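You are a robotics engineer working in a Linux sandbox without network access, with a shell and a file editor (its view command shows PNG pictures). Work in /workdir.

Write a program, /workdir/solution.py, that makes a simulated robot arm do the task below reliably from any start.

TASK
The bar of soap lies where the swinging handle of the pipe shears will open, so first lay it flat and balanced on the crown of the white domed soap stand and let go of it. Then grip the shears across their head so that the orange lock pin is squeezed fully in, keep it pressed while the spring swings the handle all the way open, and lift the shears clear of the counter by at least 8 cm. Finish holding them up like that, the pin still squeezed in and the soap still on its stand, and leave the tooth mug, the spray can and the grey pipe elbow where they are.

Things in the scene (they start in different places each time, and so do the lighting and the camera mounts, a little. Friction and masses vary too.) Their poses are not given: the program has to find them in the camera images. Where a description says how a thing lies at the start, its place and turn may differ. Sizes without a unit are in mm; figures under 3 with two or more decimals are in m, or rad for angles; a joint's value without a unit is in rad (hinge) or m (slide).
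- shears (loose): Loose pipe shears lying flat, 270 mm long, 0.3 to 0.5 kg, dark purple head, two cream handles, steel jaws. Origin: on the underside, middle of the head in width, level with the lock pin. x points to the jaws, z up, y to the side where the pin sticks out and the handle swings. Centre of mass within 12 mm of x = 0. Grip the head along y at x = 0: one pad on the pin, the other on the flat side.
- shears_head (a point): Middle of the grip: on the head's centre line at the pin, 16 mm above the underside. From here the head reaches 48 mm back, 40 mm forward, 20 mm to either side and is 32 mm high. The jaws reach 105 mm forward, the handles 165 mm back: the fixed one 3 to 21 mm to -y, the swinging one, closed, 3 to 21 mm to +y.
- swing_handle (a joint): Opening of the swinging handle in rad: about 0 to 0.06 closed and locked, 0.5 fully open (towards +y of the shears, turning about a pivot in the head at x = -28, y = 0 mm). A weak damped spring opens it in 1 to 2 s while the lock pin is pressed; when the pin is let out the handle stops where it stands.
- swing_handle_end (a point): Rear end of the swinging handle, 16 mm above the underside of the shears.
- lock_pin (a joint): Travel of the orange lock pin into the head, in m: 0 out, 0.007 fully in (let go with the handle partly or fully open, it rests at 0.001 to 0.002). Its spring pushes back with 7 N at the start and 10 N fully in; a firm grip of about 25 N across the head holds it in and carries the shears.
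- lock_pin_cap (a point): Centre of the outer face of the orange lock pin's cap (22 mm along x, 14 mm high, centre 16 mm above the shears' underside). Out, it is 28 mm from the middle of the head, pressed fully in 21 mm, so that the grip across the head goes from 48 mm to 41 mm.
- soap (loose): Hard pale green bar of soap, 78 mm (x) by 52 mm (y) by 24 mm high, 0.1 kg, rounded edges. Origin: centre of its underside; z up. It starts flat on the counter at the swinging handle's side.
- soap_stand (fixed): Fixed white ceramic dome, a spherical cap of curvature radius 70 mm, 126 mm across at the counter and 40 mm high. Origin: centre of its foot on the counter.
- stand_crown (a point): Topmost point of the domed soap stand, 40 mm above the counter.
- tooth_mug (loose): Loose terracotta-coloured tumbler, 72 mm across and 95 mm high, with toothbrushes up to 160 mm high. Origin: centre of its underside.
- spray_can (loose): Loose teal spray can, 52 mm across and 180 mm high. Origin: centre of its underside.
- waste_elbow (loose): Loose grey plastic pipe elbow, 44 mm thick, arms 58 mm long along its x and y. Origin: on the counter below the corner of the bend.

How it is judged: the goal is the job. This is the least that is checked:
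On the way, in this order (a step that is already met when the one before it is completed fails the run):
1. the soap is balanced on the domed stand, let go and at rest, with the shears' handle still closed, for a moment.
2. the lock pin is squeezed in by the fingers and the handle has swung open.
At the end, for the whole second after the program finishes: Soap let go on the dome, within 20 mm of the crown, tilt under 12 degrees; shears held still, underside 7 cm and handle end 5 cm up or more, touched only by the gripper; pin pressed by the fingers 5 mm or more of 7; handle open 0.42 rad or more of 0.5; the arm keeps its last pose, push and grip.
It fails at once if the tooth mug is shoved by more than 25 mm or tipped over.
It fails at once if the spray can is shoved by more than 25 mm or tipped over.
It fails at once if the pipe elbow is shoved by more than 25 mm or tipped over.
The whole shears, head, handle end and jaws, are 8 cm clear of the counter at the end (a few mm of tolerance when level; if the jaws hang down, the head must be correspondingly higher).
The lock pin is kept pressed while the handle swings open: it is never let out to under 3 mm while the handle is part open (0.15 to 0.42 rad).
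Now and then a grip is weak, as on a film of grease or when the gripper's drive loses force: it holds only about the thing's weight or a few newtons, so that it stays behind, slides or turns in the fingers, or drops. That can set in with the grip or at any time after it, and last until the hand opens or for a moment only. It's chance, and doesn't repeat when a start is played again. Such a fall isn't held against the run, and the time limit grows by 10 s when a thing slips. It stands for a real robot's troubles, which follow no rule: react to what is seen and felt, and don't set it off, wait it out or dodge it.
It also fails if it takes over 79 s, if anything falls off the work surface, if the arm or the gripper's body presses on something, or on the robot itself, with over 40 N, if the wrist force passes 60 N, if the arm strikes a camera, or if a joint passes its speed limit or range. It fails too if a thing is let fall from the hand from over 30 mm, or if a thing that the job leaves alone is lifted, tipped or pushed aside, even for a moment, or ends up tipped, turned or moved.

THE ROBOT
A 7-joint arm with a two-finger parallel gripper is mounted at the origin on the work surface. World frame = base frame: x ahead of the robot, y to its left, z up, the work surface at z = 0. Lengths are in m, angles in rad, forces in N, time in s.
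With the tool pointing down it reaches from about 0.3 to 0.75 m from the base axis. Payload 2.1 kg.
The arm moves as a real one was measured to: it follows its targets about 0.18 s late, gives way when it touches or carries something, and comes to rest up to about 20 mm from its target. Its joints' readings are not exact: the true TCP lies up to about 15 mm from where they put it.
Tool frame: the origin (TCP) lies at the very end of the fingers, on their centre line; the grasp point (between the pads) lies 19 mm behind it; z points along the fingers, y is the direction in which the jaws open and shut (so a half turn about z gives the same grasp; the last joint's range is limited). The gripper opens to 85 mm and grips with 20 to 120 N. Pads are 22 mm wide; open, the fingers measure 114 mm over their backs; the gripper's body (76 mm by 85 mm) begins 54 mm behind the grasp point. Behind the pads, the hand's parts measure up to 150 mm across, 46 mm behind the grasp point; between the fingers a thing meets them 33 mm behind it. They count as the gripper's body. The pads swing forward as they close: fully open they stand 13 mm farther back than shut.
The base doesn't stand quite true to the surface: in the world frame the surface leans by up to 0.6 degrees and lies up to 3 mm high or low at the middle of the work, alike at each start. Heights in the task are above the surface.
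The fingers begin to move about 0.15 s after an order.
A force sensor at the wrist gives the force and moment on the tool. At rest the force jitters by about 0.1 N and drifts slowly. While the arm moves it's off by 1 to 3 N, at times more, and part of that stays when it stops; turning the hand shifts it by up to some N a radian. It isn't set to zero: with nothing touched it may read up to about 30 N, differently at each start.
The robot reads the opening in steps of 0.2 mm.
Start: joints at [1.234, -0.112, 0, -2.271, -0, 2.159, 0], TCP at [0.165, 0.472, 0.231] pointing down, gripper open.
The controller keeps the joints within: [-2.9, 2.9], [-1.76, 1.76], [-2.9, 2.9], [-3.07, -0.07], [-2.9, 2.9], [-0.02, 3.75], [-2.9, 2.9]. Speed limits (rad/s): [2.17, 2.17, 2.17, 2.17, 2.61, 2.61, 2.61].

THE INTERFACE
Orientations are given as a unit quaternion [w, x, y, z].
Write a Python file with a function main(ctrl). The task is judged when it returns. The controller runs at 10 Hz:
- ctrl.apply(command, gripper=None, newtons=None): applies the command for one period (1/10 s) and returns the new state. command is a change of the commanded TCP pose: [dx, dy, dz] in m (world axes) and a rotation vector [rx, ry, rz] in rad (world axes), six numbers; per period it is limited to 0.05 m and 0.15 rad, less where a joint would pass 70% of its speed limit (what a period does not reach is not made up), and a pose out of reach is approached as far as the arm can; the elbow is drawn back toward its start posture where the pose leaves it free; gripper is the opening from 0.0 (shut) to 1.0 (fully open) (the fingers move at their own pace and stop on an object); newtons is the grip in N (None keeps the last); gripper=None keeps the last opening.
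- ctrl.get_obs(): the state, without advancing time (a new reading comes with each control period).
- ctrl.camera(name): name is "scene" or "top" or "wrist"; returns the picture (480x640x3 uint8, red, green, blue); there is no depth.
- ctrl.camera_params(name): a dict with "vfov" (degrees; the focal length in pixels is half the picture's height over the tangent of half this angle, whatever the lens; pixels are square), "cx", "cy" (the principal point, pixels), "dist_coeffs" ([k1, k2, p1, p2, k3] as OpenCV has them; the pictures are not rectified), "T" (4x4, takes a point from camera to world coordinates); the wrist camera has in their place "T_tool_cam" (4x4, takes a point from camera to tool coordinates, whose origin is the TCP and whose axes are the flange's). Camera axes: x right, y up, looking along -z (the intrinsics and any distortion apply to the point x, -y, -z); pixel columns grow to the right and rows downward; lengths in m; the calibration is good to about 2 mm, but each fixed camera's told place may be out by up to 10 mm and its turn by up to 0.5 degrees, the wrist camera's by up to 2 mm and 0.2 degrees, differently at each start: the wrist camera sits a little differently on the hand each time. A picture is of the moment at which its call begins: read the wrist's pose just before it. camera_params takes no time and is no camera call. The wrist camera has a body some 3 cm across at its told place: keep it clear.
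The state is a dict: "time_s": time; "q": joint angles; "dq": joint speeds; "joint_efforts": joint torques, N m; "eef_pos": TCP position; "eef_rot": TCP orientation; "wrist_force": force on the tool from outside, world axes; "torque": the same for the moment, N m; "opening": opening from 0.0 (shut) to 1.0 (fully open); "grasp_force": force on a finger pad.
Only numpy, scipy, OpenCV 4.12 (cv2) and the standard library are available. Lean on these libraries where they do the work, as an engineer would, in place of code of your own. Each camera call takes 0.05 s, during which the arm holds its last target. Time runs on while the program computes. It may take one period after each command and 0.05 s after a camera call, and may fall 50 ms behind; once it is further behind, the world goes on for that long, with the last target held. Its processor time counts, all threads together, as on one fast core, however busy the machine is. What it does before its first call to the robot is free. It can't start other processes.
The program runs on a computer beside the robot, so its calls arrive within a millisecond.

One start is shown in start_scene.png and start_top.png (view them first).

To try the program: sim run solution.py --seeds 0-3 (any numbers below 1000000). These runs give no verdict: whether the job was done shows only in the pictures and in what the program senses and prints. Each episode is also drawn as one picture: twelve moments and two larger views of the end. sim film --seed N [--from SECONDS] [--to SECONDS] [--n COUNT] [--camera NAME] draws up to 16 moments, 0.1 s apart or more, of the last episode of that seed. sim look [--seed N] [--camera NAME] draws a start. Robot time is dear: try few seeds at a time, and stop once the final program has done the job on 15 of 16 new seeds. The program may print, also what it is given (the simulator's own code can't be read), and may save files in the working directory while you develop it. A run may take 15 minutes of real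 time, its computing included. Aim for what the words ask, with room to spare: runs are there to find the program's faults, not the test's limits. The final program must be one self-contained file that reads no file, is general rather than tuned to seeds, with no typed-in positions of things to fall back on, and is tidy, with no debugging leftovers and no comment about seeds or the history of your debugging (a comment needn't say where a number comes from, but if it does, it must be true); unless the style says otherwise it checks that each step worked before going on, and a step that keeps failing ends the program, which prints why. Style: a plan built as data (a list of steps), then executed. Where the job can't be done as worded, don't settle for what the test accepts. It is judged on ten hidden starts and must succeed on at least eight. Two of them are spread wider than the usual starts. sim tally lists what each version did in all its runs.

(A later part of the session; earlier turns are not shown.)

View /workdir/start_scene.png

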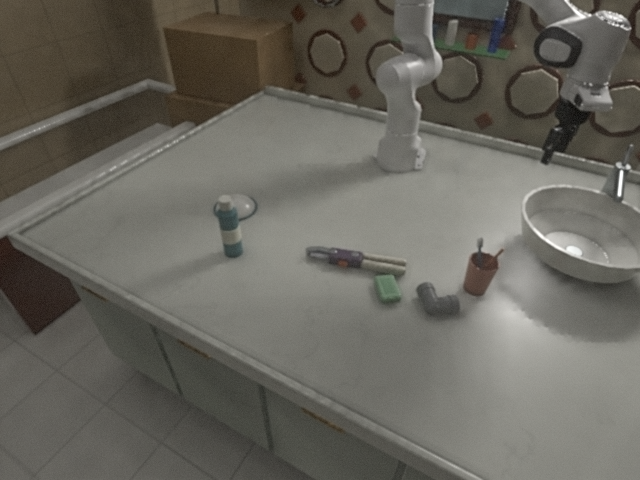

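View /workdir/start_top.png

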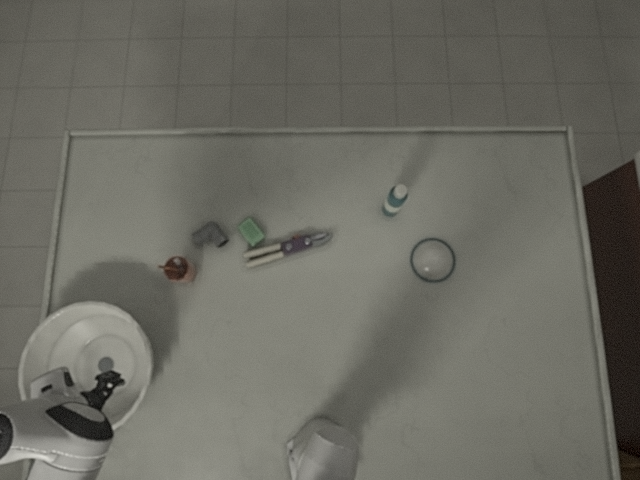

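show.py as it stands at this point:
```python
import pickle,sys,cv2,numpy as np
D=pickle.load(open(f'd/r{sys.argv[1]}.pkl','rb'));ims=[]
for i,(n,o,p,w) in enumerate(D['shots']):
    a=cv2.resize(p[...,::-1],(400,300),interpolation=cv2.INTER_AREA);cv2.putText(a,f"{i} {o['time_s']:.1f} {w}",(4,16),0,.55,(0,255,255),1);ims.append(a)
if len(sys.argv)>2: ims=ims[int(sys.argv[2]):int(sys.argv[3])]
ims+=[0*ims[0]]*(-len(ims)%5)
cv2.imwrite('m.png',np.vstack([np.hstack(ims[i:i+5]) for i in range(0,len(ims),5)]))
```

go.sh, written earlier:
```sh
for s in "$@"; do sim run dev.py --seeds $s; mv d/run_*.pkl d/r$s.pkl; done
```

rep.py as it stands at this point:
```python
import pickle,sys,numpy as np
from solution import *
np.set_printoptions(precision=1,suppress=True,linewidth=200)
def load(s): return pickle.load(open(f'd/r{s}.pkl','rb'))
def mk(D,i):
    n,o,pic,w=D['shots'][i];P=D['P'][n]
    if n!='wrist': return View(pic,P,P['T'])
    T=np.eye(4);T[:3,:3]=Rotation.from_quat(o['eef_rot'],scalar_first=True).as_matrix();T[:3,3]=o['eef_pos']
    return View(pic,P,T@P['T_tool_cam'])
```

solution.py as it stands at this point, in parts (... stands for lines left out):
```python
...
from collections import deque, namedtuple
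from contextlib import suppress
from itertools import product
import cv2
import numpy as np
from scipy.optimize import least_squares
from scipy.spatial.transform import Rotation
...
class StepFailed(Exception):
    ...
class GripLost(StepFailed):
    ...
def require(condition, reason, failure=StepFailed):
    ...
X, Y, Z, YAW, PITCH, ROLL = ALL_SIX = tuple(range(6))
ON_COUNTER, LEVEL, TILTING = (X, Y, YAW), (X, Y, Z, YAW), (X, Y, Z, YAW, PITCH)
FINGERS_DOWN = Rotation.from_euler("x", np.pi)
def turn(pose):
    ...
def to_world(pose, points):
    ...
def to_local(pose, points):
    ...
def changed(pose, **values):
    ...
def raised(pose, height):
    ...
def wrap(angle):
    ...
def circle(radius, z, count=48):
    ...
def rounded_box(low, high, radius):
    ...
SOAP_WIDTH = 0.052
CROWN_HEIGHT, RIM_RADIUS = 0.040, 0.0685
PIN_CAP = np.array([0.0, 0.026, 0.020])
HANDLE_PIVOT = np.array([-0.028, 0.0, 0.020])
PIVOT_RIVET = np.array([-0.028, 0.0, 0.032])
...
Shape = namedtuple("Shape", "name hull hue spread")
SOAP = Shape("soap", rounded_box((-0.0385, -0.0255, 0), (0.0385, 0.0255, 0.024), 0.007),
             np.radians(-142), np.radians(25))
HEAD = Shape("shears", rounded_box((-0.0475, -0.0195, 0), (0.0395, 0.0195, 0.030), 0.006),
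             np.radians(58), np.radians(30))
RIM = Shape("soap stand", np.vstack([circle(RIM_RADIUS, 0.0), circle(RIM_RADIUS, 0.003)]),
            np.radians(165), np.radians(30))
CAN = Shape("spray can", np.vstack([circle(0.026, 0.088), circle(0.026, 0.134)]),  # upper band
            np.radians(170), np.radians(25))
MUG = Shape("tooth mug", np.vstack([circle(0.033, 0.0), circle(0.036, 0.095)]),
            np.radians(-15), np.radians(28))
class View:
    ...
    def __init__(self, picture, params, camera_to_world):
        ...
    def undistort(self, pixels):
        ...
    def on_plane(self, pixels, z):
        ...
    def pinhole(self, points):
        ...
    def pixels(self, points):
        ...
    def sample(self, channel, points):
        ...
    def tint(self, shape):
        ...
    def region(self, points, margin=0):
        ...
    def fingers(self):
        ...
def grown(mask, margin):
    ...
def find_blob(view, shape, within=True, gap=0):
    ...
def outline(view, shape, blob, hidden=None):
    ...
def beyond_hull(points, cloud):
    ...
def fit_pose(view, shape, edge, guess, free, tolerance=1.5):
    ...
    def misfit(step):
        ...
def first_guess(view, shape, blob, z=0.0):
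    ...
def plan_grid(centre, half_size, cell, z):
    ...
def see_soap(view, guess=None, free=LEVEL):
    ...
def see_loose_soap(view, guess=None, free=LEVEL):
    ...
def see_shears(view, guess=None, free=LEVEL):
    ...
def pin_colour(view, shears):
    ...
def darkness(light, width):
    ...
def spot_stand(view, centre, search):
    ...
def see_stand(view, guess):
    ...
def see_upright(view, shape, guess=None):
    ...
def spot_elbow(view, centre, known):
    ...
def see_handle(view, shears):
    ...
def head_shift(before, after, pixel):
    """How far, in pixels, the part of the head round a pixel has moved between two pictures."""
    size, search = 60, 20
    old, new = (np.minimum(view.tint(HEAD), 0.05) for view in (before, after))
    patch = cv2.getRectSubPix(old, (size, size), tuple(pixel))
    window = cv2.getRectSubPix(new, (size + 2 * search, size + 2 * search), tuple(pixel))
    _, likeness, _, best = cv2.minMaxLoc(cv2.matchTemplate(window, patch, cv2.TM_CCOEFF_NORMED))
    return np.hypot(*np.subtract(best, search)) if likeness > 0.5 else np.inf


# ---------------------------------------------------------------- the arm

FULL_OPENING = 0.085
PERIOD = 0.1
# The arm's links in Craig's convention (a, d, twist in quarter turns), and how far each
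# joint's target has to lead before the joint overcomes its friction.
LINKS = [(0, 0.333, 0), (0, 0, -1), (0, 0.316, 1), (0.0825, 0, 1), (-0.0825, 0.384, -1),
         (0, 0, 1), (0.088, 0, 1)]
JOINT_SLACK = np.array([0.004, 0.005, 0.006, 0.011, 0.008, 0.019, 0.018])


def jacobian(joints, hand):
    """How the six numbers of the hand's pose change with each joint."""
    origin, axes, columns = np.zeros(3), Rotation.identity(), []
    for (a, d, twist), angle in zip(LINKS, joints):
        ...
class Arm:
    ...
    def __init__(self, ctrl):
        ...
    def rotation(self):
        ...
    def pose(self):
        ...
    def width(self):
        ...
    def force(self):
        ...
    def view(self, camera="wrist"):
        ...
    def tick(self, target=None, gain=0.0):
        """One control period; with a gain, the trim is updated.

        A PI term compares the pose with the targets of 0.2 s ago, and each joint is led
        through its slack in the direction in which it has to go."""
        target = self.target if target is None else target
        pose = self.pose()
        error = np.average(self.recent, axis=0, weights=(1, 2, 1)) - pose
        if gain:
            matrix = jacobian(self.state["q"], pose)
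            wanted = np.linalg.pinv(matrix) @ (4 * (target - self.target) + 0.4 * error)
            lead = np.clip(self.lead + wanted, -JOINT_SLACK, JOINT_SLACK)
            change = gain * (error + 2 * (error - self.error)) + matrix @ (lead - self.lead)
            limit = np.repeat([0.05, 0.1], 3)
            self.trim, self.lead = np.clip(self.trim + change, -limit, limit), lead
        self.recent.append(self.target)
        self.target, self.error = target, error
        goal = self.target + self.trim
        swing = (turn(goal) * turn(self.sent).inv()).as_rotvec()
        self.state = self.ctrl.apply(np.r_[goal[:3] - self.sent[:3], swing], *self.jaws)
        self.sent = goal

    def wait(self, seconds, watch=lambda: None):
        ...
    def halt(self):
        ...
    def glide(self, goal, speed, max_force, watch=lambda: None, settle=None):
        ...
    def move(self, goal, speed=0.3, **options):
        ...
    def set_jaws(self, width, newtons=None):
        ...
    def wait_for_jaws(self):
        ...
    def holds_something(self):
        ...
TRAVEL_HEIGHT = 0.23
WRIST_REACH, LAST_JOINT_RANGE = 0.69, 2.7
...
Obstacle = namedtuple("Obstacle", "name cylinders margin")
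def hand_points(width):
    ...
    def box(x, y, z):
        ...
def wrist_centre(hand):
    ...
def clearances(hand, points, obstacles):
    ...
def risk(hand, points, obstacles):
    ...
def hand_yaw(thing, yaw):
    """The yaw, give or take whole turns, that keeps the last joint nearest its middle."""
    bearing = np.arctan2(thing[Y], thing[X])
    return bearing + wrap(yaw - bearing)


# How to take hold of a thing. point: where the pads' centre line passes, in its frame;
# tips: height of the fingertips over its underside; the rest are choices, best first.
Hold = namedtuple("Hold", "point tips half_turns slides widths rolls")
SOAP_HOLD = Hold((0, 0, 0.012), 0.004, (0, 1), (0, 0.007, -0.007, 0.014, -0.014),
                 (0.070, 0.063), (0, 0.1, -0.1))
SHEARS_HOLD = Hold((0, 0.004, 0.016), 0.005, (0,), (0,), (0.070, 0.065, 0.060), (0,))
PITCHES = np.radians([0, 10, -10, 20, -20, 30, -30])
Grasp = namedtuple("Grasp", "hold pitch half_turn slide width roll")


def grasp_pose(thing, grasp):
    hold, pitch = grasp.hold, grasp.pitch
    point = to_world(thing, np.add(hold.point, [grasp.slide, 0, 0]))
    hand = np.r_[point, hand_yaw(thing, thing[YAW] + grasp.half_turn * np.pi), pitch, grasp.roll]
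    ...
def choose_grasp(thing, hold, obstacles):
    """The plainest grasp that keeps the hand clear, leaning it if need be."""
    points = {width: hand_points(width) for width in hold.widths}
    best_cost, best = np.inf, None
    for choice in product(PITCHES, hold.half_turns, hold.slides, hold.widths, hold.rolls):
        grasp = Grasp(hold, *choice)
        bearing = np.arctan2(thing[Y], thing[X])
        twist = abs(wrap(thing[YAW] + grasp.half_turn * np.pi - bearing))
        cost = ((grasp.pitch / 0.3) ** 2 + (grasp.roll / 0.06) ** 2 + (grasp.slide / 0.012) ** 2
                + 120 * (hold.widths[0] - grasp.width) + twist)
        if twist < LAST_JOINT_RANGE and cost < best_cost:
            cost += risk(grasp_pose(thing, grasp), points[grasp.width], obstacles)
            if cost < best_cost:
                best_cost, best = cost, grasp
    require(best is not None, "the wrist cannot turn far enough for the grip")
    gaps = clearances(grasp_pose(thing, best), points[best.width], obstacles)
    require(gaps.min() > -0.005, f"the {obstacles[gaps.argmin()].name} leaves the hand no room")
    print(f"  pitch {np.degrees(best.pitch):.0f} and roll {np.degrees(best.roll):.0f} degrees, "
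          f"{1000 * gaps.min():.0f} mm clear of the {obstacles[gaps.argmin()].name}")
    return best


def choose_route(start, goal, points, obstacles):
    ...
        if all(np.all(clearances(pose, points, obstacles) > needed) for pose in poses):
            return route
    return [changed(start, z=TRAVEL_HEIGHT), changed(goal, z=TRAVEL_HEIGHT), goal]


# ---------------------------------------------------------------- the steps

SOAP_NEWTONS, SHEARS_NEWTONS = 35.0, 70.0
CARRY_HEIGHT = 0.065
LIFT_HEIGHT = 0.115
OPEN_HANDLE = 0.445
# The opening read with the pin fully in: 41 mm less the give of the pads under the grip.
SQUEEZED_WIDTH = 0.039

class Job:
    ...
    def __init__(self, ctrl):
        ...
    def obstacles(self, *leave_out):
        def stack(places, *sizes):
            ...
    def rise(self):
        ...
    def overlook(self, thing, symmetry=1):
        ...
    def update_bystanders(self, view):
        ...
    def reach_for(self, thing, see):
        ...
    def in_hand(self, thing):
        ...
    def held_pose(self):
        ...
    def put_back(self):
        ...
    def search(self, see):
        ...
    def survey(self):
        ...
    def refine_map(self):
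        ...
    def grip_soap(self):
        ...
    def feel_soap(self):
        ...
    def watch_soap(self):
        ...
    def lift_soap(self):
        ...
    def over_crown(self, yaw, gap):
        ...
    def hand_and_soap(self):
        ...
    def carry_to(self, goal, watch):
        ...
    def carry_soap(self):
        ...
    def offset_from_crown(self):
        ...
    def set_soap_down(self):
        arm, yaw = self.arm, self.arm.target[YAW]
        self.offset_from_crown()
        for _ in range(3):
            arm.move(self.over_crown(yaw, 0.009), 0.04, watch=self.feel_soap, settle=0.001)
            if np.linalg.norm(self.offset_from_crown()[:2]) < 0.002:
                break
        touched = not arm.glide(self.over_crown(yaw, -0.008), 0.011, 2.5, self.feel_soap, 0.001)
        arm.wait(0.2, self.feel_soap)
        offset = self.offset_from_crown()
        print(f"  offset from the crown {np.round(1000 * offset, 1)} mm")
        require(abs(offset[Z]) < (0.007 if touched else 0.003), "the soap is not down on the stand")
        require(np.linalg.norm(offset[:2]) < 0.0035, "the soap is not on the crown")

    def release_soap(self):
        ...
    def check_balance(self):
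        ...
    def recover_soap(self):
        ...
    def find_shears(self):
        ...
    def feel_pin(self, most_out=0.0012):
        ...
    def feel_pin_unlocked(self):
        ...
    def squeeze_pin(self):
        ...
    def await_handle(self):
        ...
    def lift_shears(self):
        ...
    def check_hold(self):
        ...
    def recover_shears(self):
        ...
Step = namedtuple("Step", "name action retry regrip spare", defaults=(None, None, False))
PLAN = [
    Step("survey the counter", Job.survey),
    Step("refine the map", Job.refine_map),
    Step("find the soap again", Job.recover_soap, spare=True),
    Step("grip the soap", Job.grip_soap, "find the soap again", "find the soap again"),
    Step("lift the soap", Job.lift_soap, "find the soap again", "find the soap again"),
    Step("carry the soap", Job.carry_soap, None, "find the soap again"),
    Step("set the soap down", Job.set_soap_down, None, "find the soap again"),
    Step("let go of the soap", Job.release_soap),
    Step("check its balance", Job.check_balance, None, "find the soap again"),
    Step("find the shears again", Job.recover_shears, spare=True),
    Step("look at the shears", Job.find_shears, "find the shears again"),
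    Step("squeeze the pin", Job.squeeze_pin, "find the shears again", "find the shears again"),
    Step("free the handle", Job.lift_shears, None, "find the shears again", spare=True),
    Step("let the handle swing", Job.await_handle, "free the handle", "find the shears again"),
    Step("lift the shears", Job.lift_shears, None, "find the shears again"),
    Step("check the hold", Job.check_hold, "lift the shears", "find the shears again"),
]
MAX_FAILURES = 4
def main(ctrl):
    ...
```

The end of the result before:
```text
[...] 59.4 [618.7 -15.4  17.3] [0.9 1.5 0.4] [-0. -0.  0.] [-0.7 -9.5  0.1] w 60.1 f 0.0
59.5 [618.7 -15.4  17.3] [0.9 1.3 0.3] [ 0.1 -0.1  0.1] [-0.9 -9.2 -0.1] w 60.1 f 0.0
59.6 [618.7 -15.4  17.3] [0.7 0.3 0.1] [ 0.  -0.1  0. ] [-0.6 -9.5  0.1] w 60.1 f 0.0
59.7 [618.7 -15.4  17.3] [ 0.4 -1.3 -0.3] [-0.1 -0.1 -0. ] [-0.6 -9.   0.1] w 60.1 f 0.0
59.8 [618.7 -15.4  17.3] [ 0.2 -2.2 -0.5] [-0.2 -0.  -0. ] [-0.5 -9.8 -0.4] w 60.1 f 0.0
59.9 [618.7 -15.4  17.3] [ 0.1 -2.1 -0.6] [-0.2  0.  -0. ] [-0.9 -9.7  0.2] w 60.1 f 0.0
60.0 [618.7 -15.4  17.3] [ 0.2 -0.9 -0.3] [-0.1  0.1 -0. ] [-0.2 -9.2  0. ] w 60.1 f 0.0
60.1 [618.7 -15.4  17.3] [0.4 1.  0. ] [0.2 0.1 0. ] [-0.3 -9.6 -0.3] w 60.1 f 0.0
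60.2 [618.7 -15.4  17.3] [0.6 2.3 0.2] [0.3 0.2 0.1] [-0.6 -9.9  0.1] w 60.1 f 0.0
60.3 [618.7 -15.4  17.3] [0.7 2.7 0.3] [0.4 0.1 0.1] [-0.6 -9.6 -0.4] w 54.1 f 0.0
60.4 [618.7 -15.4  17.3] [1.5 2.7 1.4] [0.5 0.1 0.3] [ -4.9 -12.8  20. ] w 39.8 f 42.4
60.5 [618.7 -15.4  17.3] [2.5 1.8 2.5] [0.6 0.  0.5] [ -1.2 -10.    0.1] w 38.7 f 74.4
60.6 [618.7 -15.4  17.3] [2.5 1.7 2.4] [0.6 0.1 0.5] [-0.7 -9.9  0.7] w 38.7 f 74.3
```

```bash
cd /workdir; python3 - <<'E'
s=open('part2.py').read()
def rep(a,b):
    global s
    assert a in s,a
    s=s.replace(a,b)
rep("""# The arm's links in Craig's convention (a, d, twist in quarter turns), and how far each
# joint's target has to lead before the joint overcomes its friction.""","""# The arm's links in Craig's convention (a, d, twist in quarter turns), and how far each
# joint's target may be led to overcome its friction (joints 1 and 3 would start to hunt).""")
rep("[0.004, 0.005, 0.006, 0.011, 0.008, 0.019, 0.018]","[0.0, 0.0045, 0.0, 0.010, 0.004, 0.017, 0.012]")
rep("+ 0.4 * error)","+ 0.3 * error)")
rep('''Hold = namedtuple("Hold", "point tips half_turns slides widths rolls")
SOAP_HOLD = Hold((0, 0, 0.012), 0.004, (0, 1), (0, 0.007, -0.007, 0.014, -0.014),
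                 (0.070, 0.063), (0, 0.1, -0.1))
SHEARS_HOLD = Hold((0, 0.004, 0.016), 0.005, (0,), (0,), (0.070, 0.065, 0.060), (0,))
PITCHES = np.radians([0, 10, -10, 20, -20, 30, -30])
Grasp = namedtuple("Grasp", "hold pitch half_turn slide width roll")''','''Hold = namedtuple("Hold", "point tips leans half_turns slides widths")
Grasp = namedtuple("Grasp", "hold pitch roll half_turn slide width")
SOAP_HOLD = Hold(
    point=(0, 0, 0.012), tips=0.0035,
    leans=np.radians([(0, 0), (10, 0), (-10, 0), (20, 0), (-20, 0), (0, 6), (0, -6)]),
    half_turns=(0, 1), slides=(0, 0.007, -0.007, 0.014, -0.014), widths=(0.070, 0.063))
SHEARS_HOLD = Hold(
    point=(0, 0.004, 0.016), tips=0.005,
    leans=np.radians([(pitch, 0) for pitch in (0, 10, -10, 20, -20, 30, -30)]),
    half_turns=(0,), slides=(0,), widths=(0.070, 0.065, 0.060))''')
rep("""    for choice in product(PITCHES, hold.half_turns, hold.slides, hold.widths, hold.rolls):
        grasp = Grasp(hold, *choice)
        bearing = np.arctan2(thing[Y], thing[X])
""","""    bearing = np.arctan2(thing[Y], thing[X])
    for lean, *rest in product(hold.leans, hold.half_turns, hold.slides, hold.widths):
        grasp = Grasp(hold, *lean, *rest)
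""")
rep("the rest are choices, best first.","the rest are choices, best first\n# (leans are pitch and roll, slides are along the thing, widths are openings for the approach).")
rep("watch=self.feel_soap, settle=0.001)","watch=self.feel_soap, settle=0.0016)")
rep("self.over_crown(yaw, 0.009), 0.04,","self.over_crown(yaw, 0.010), 0.03,")
rep("SOAP_NEWTONS, SHEARS_NEWTONS = 35.0, 70.0","SOAP_NEWTONS, SHEARS_NEWTONS = 40.0, 70.0")
open('part2.py','w').write(s)
E
cat part1.py part2.py > solution.py; cat > trk.py <<'E'
import pickle,sys,numpy as np
for s in sys.argv[1:]:
    D=pickle.load(open(f'd/r{s}.pkl','rb'));L=D['log'];out=[]
    for n,o,p,w in D['shots']:
        if w=='reach_for':
            seg=[(t,x) for t,c,x in L if x['time_s']>o['time_s']];e=[]
            for t,x in seg:
                if x['grasp_force']>5 or x['opening']<seg[0][1]['opening']-.02: break
                e.append(np.r_[x['eef_pos']-t[:3],t[2]])
            e=np.array(e);m=e[:,3]<e[-1,3]+.03
            out.append('max|x|,|y| %.1f %.1f end %s t %.1f'%(*np.abs(e[m,:2]).max(0)*1e3,np.round(e[-1,:3]*1e3,1),len(e)*.1))
    print(s,' | '.join(out))
E
sh go.sh 61 70 5 | grep -v -e drawn -e "1 run"; python3 trk.py 61 70 5
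```

```text
seed 61: ran (35.83 s, 0.08 s of it while the program computed)
  peaks (forces smoothed over 0.04 s; joint_speed as a share of its limit): {'wrist_N': 11.65, 'joint_speed': 0.55}
  printed:
      0.0 s  survey the counter
      0.0 s  refine the map
      3.4 s  grip the soap
      pitch -20 and roll 0 degrees, 12 mm clear of the shears
      9.5 s  lift the soap
     10.9 s  carry the soap
     14.0 s  set the soap down
      offset from the crown [ 0.7 -1.5  2.8] mm
     17.4 s  let go of the soap
     18.9 s  check its balance
      2.5 mm from the crown, tilted 3.6 degrees
     20.0 s  look at the shears
     24.0 s  squeeze the pin
      pitch 0 and roll 0 degrees, 30 mm clear of the spray can
     29.8 s  let the handle swing
      handle open 0.48 rad
     31.2 s  lift the shears
     33.4 s  check the hold
      116 mm up, handle open 0.49 rad, fingers 38.9 mm apart
     34.4 s  done
seed 70: ran (37.67 s, 0.07 s of it while the program computed)
  peaks (forces smoothed over 0.04 s; joint_speed as a share of its limit): {'wrist_N': 11.31, 'joint_speed': 0.5}
  printed:
      0.0 s  survey the counter
      0.0 s  refine the map
      2.7 s  grip the soap
      pitch 20 and roll 0 degrees, -0 mm clear of the tooth mug
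     10.0 s  lift the soap
     11.4 s  carry the soap
     14.8 s  set the soap down
      offset from the crown [ 1.  -0.3  1. ] mm
     19.5 s  let go of the soap
     21.0 s  check its balance
      2.1 mm from the crown, tilted 2.2 degrees
     22.1 s  look at the shears
     25.4 s  squeeze the pin
      pitch 0 and roll 0 degrees, 89 mm clear of the tooth mug
     31.3 s  let the handle swing
      handle open 0.49 rad
     33.1 s  lift the shears
     35.2 s  check the hold
      115 mm up, handle open 0.49 rad, fingers 38.9 mm apart
     36.2 s  done
seed 5: ran (38.63 s, 0.08 s of it while the program computed)
  peaks (forces smoothed over 0.04 s; joint_speed as a share of its limit): {'wrist_N': 11.38, 'joint_speed': 0.53}
  printed:
      0.0 s  survey the counter
      0.0 s  refine the map
      3.4 s  grip the soap
      pitch 10 and roll 0 degrees, 21 mm clear of the spray can
      9.9 s  lift the soap
     11.3 s  carry the soap
     17.0 s  set the soap down
      offset from the crown [-0.2 -1.1  0.9] mm
     20.8 s  let go of the soap
     22.3 s  check its balance
      1.7 mm from the crown, tilted 3.3 degrees
     23.4 s  look at the shears
     26.8 s  squeeze the pin
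      pitch 0 and roll 0 degrees, 114 mm clear of the spray can
     32.6 s  let the handle swing
      handle open 0.49 rad
     34.0 s  lift the shears
     36.2 s  check the hold
      114 mm up, handle open 0.50 rad, fingers 38.9 mm apart
     37.2 s  done
61 max|x|,|y| 1.4 0.8 end [0.5 0.  0. ] t 2.9 | max|x|,|y| 1.7 0.8 end [ 0.7 -0.6  0.7] t 2.9
70 max|x|,|y| 1.3 0.5 end [ 0.3  0.1 -0.1] t 4.1 | max|x|,|y| 2.5 0.5 end [ 0.9 -0.4  0.5] t 3.0
5 max|x|,|y| 1.4 0.2 end [-0.4  0.2  0.1] t 3.5 | max|x|,|y| 1.9 0.6 end [ 0.7 -0.2  0.7] t 3.0
```

```bash
cd /workdir; cat > diff.py <<'E'
from rep import *
rows=[]
for s in sys.argv[1:]:
    D=load(s);S=pickle.load(open(f'd/s{s}.pkl','rb'));row=[]
    for n,i,box in (('top',-1,(130,330,150,500)),('scene',-2,(150,350,150,500))):
        a,b=(cv2.cvtColor(p,cv2.COLOR_RGB2GRAY)[box[0]:box[1],box[2]:box[3]] for p in (S[n][1],D['shots'][i][2]))
        row.append(cv2.resize(cv2.convertScaleAbs(np.dstack([b,b,a]),alpha=1.5),None,fx=2.7,fy=2.7,interpolation=cv2.INTER_CUBIC))
    rows.append(np.hstack(row))
cv2.imwrite('m0.png',np.vstack(rows))
E
python3 diff.py 61 70 5; python3 show.py 70; sim film --seed 70 --from 0 --to 0 --n 1 --camera scene; sim film --seed 70 --from 0 --to 37 --n 2 --camera scene;  python3 -c "
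import cv2,glob
for f in sorted(glob.glob('pics/part*_70.png')): print(f,cv2.imread(f).shape)"
```

View /workdir/m0.png

View /workdir/m.png

```text
picture: /workdir/pics/part_3_70.png
picture: /workdir/pics/part_4_70.png
pics/part_3_70.png (450, 1200, 3)
pics/part_4_70.png (450, 1200, 3)
```

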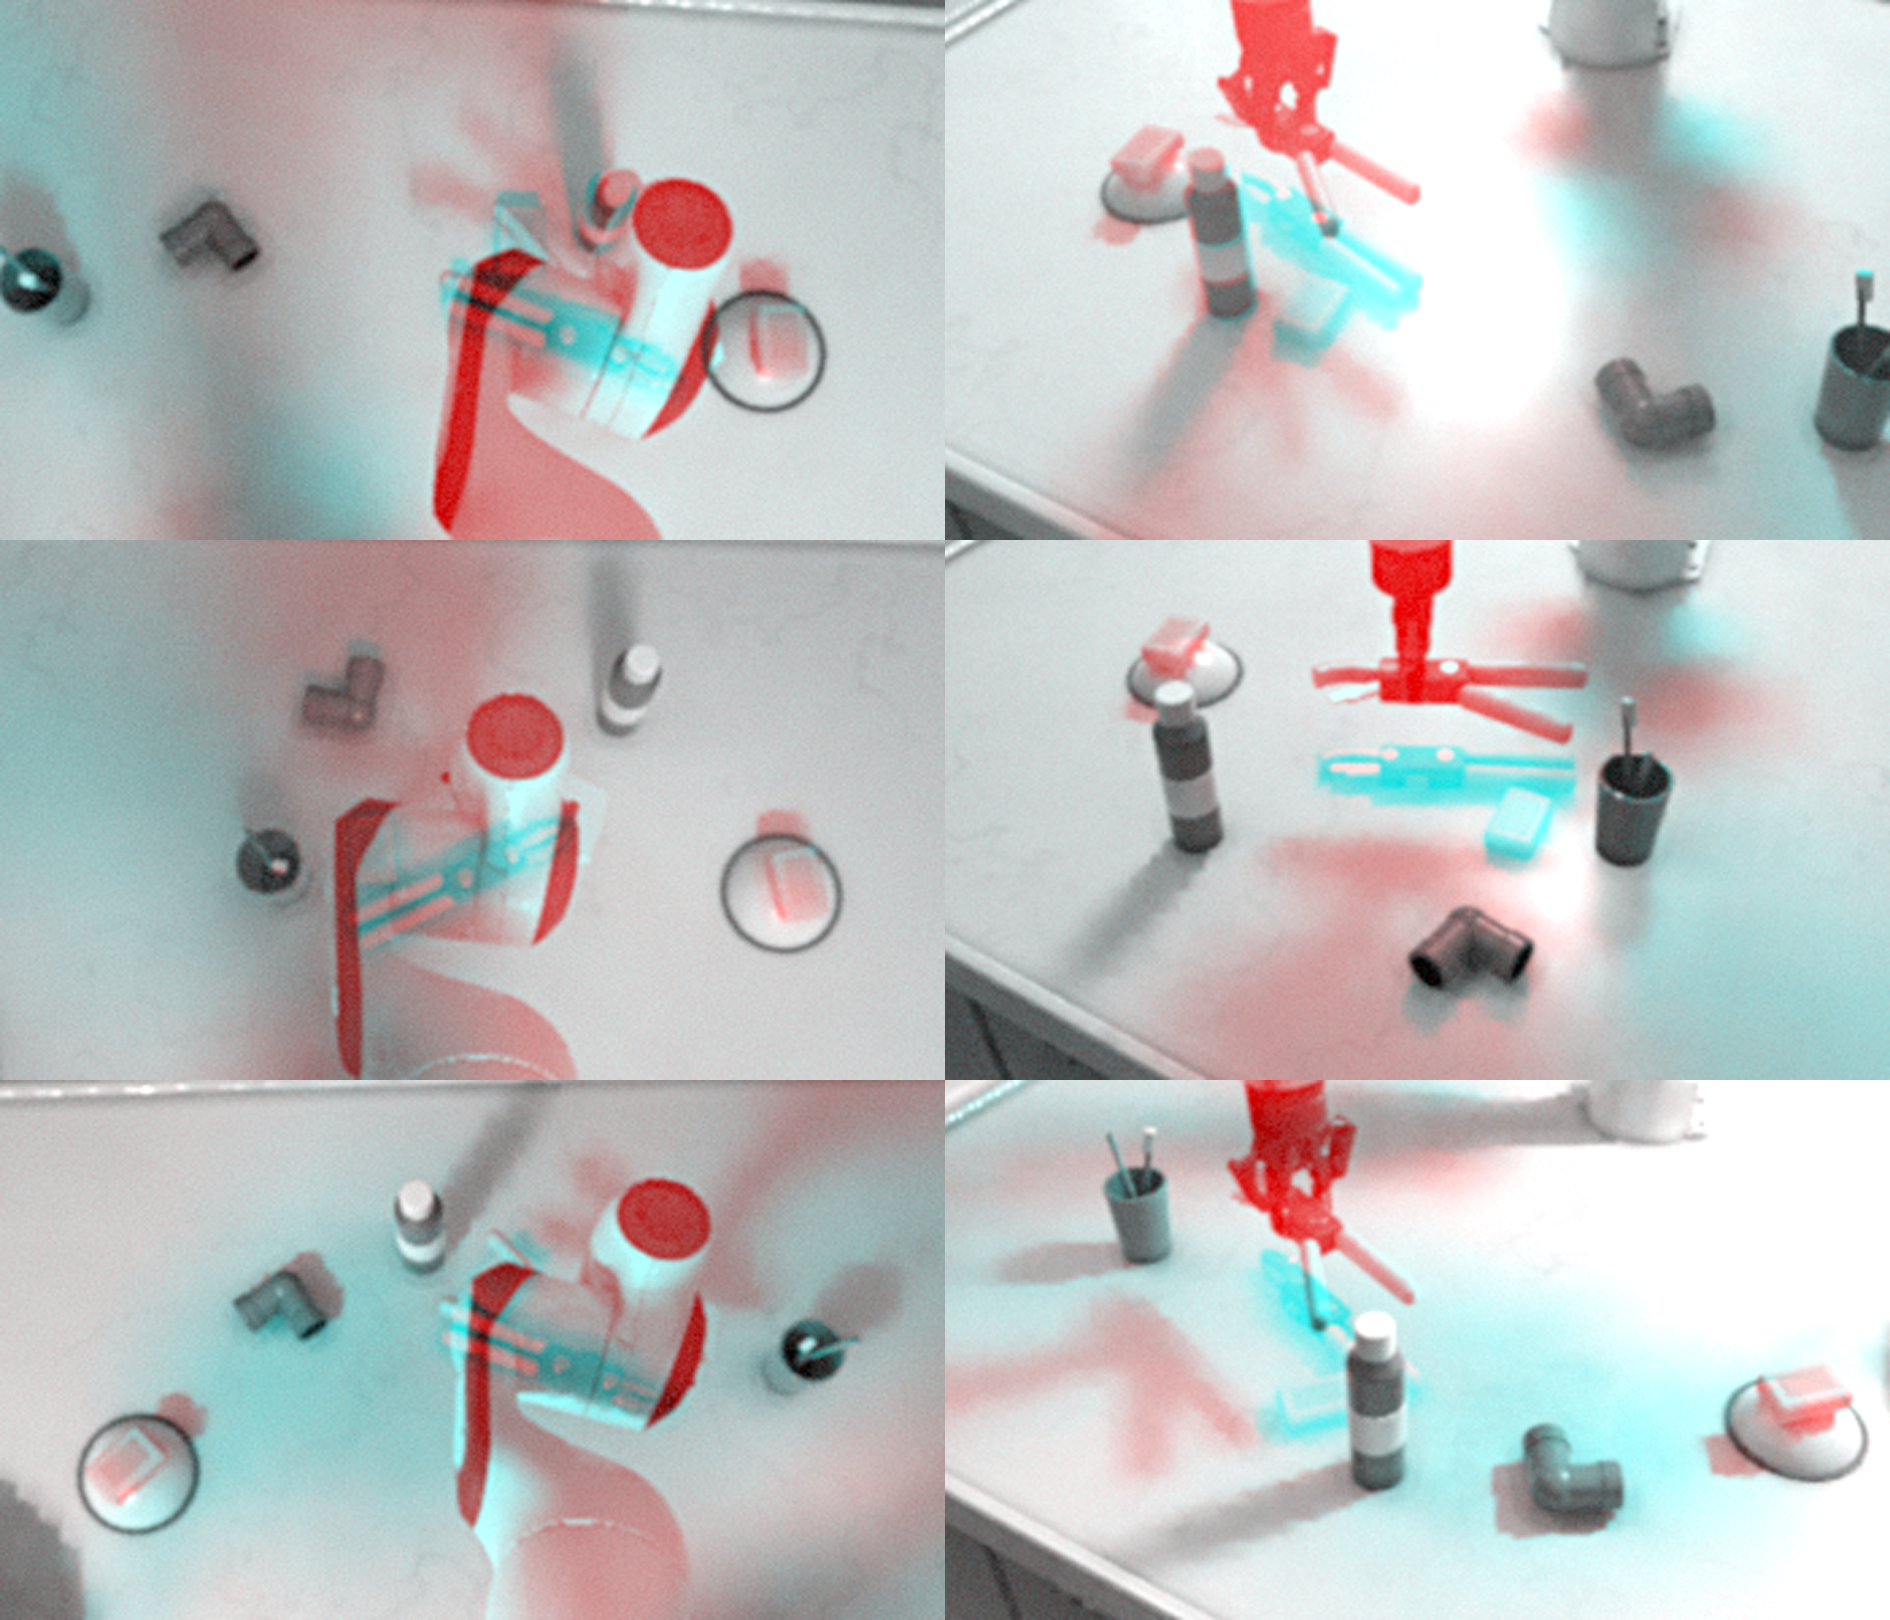

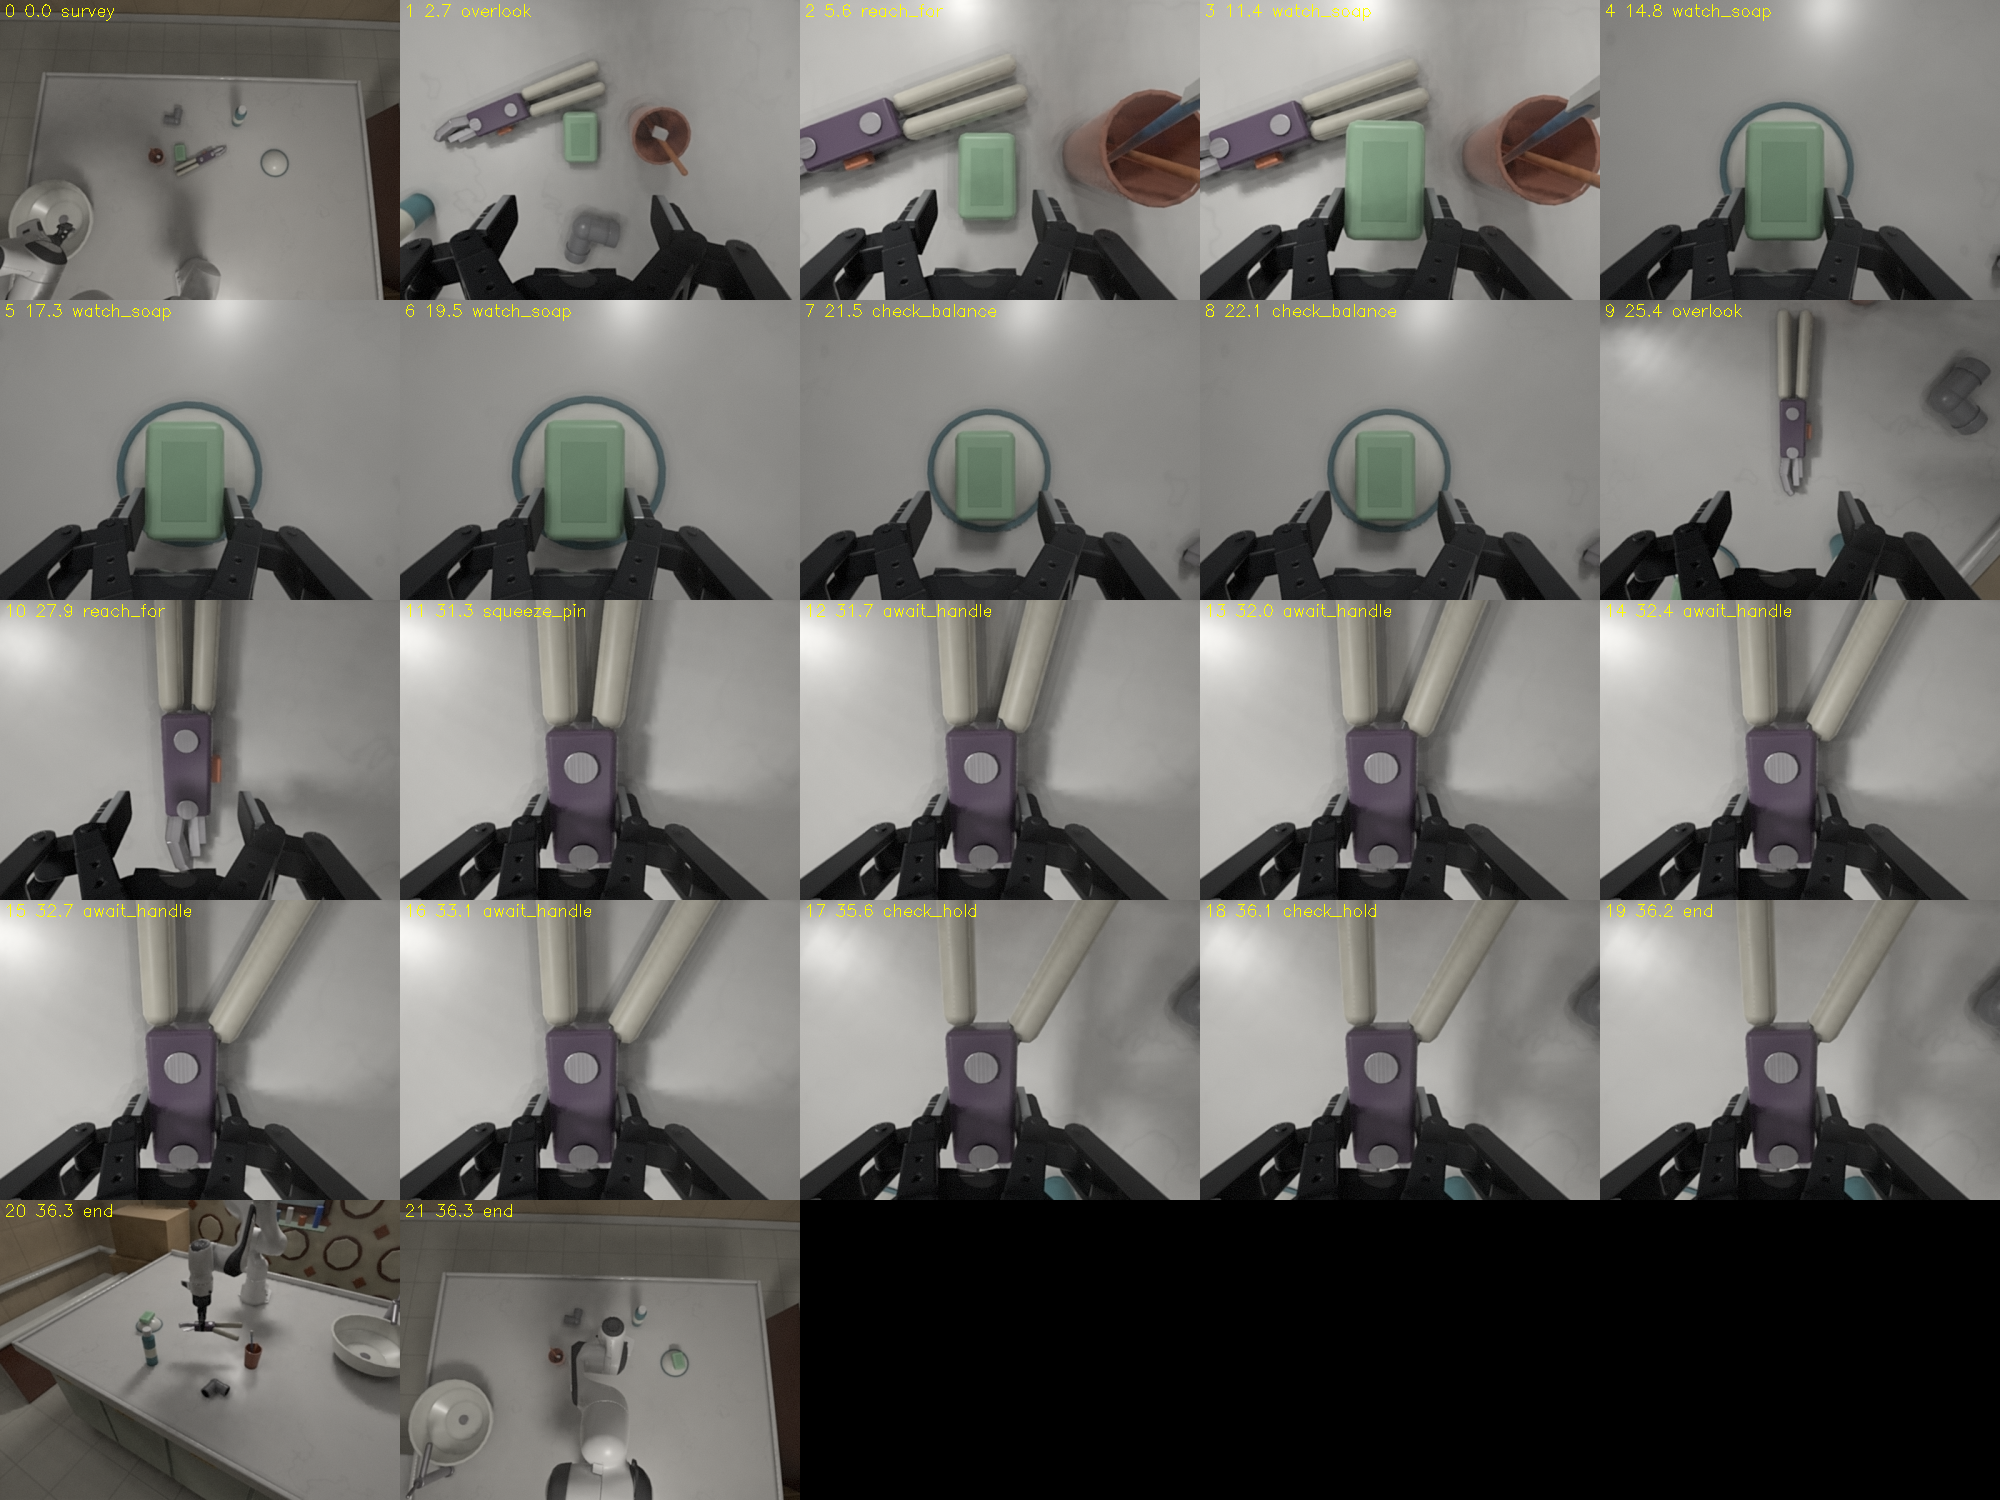

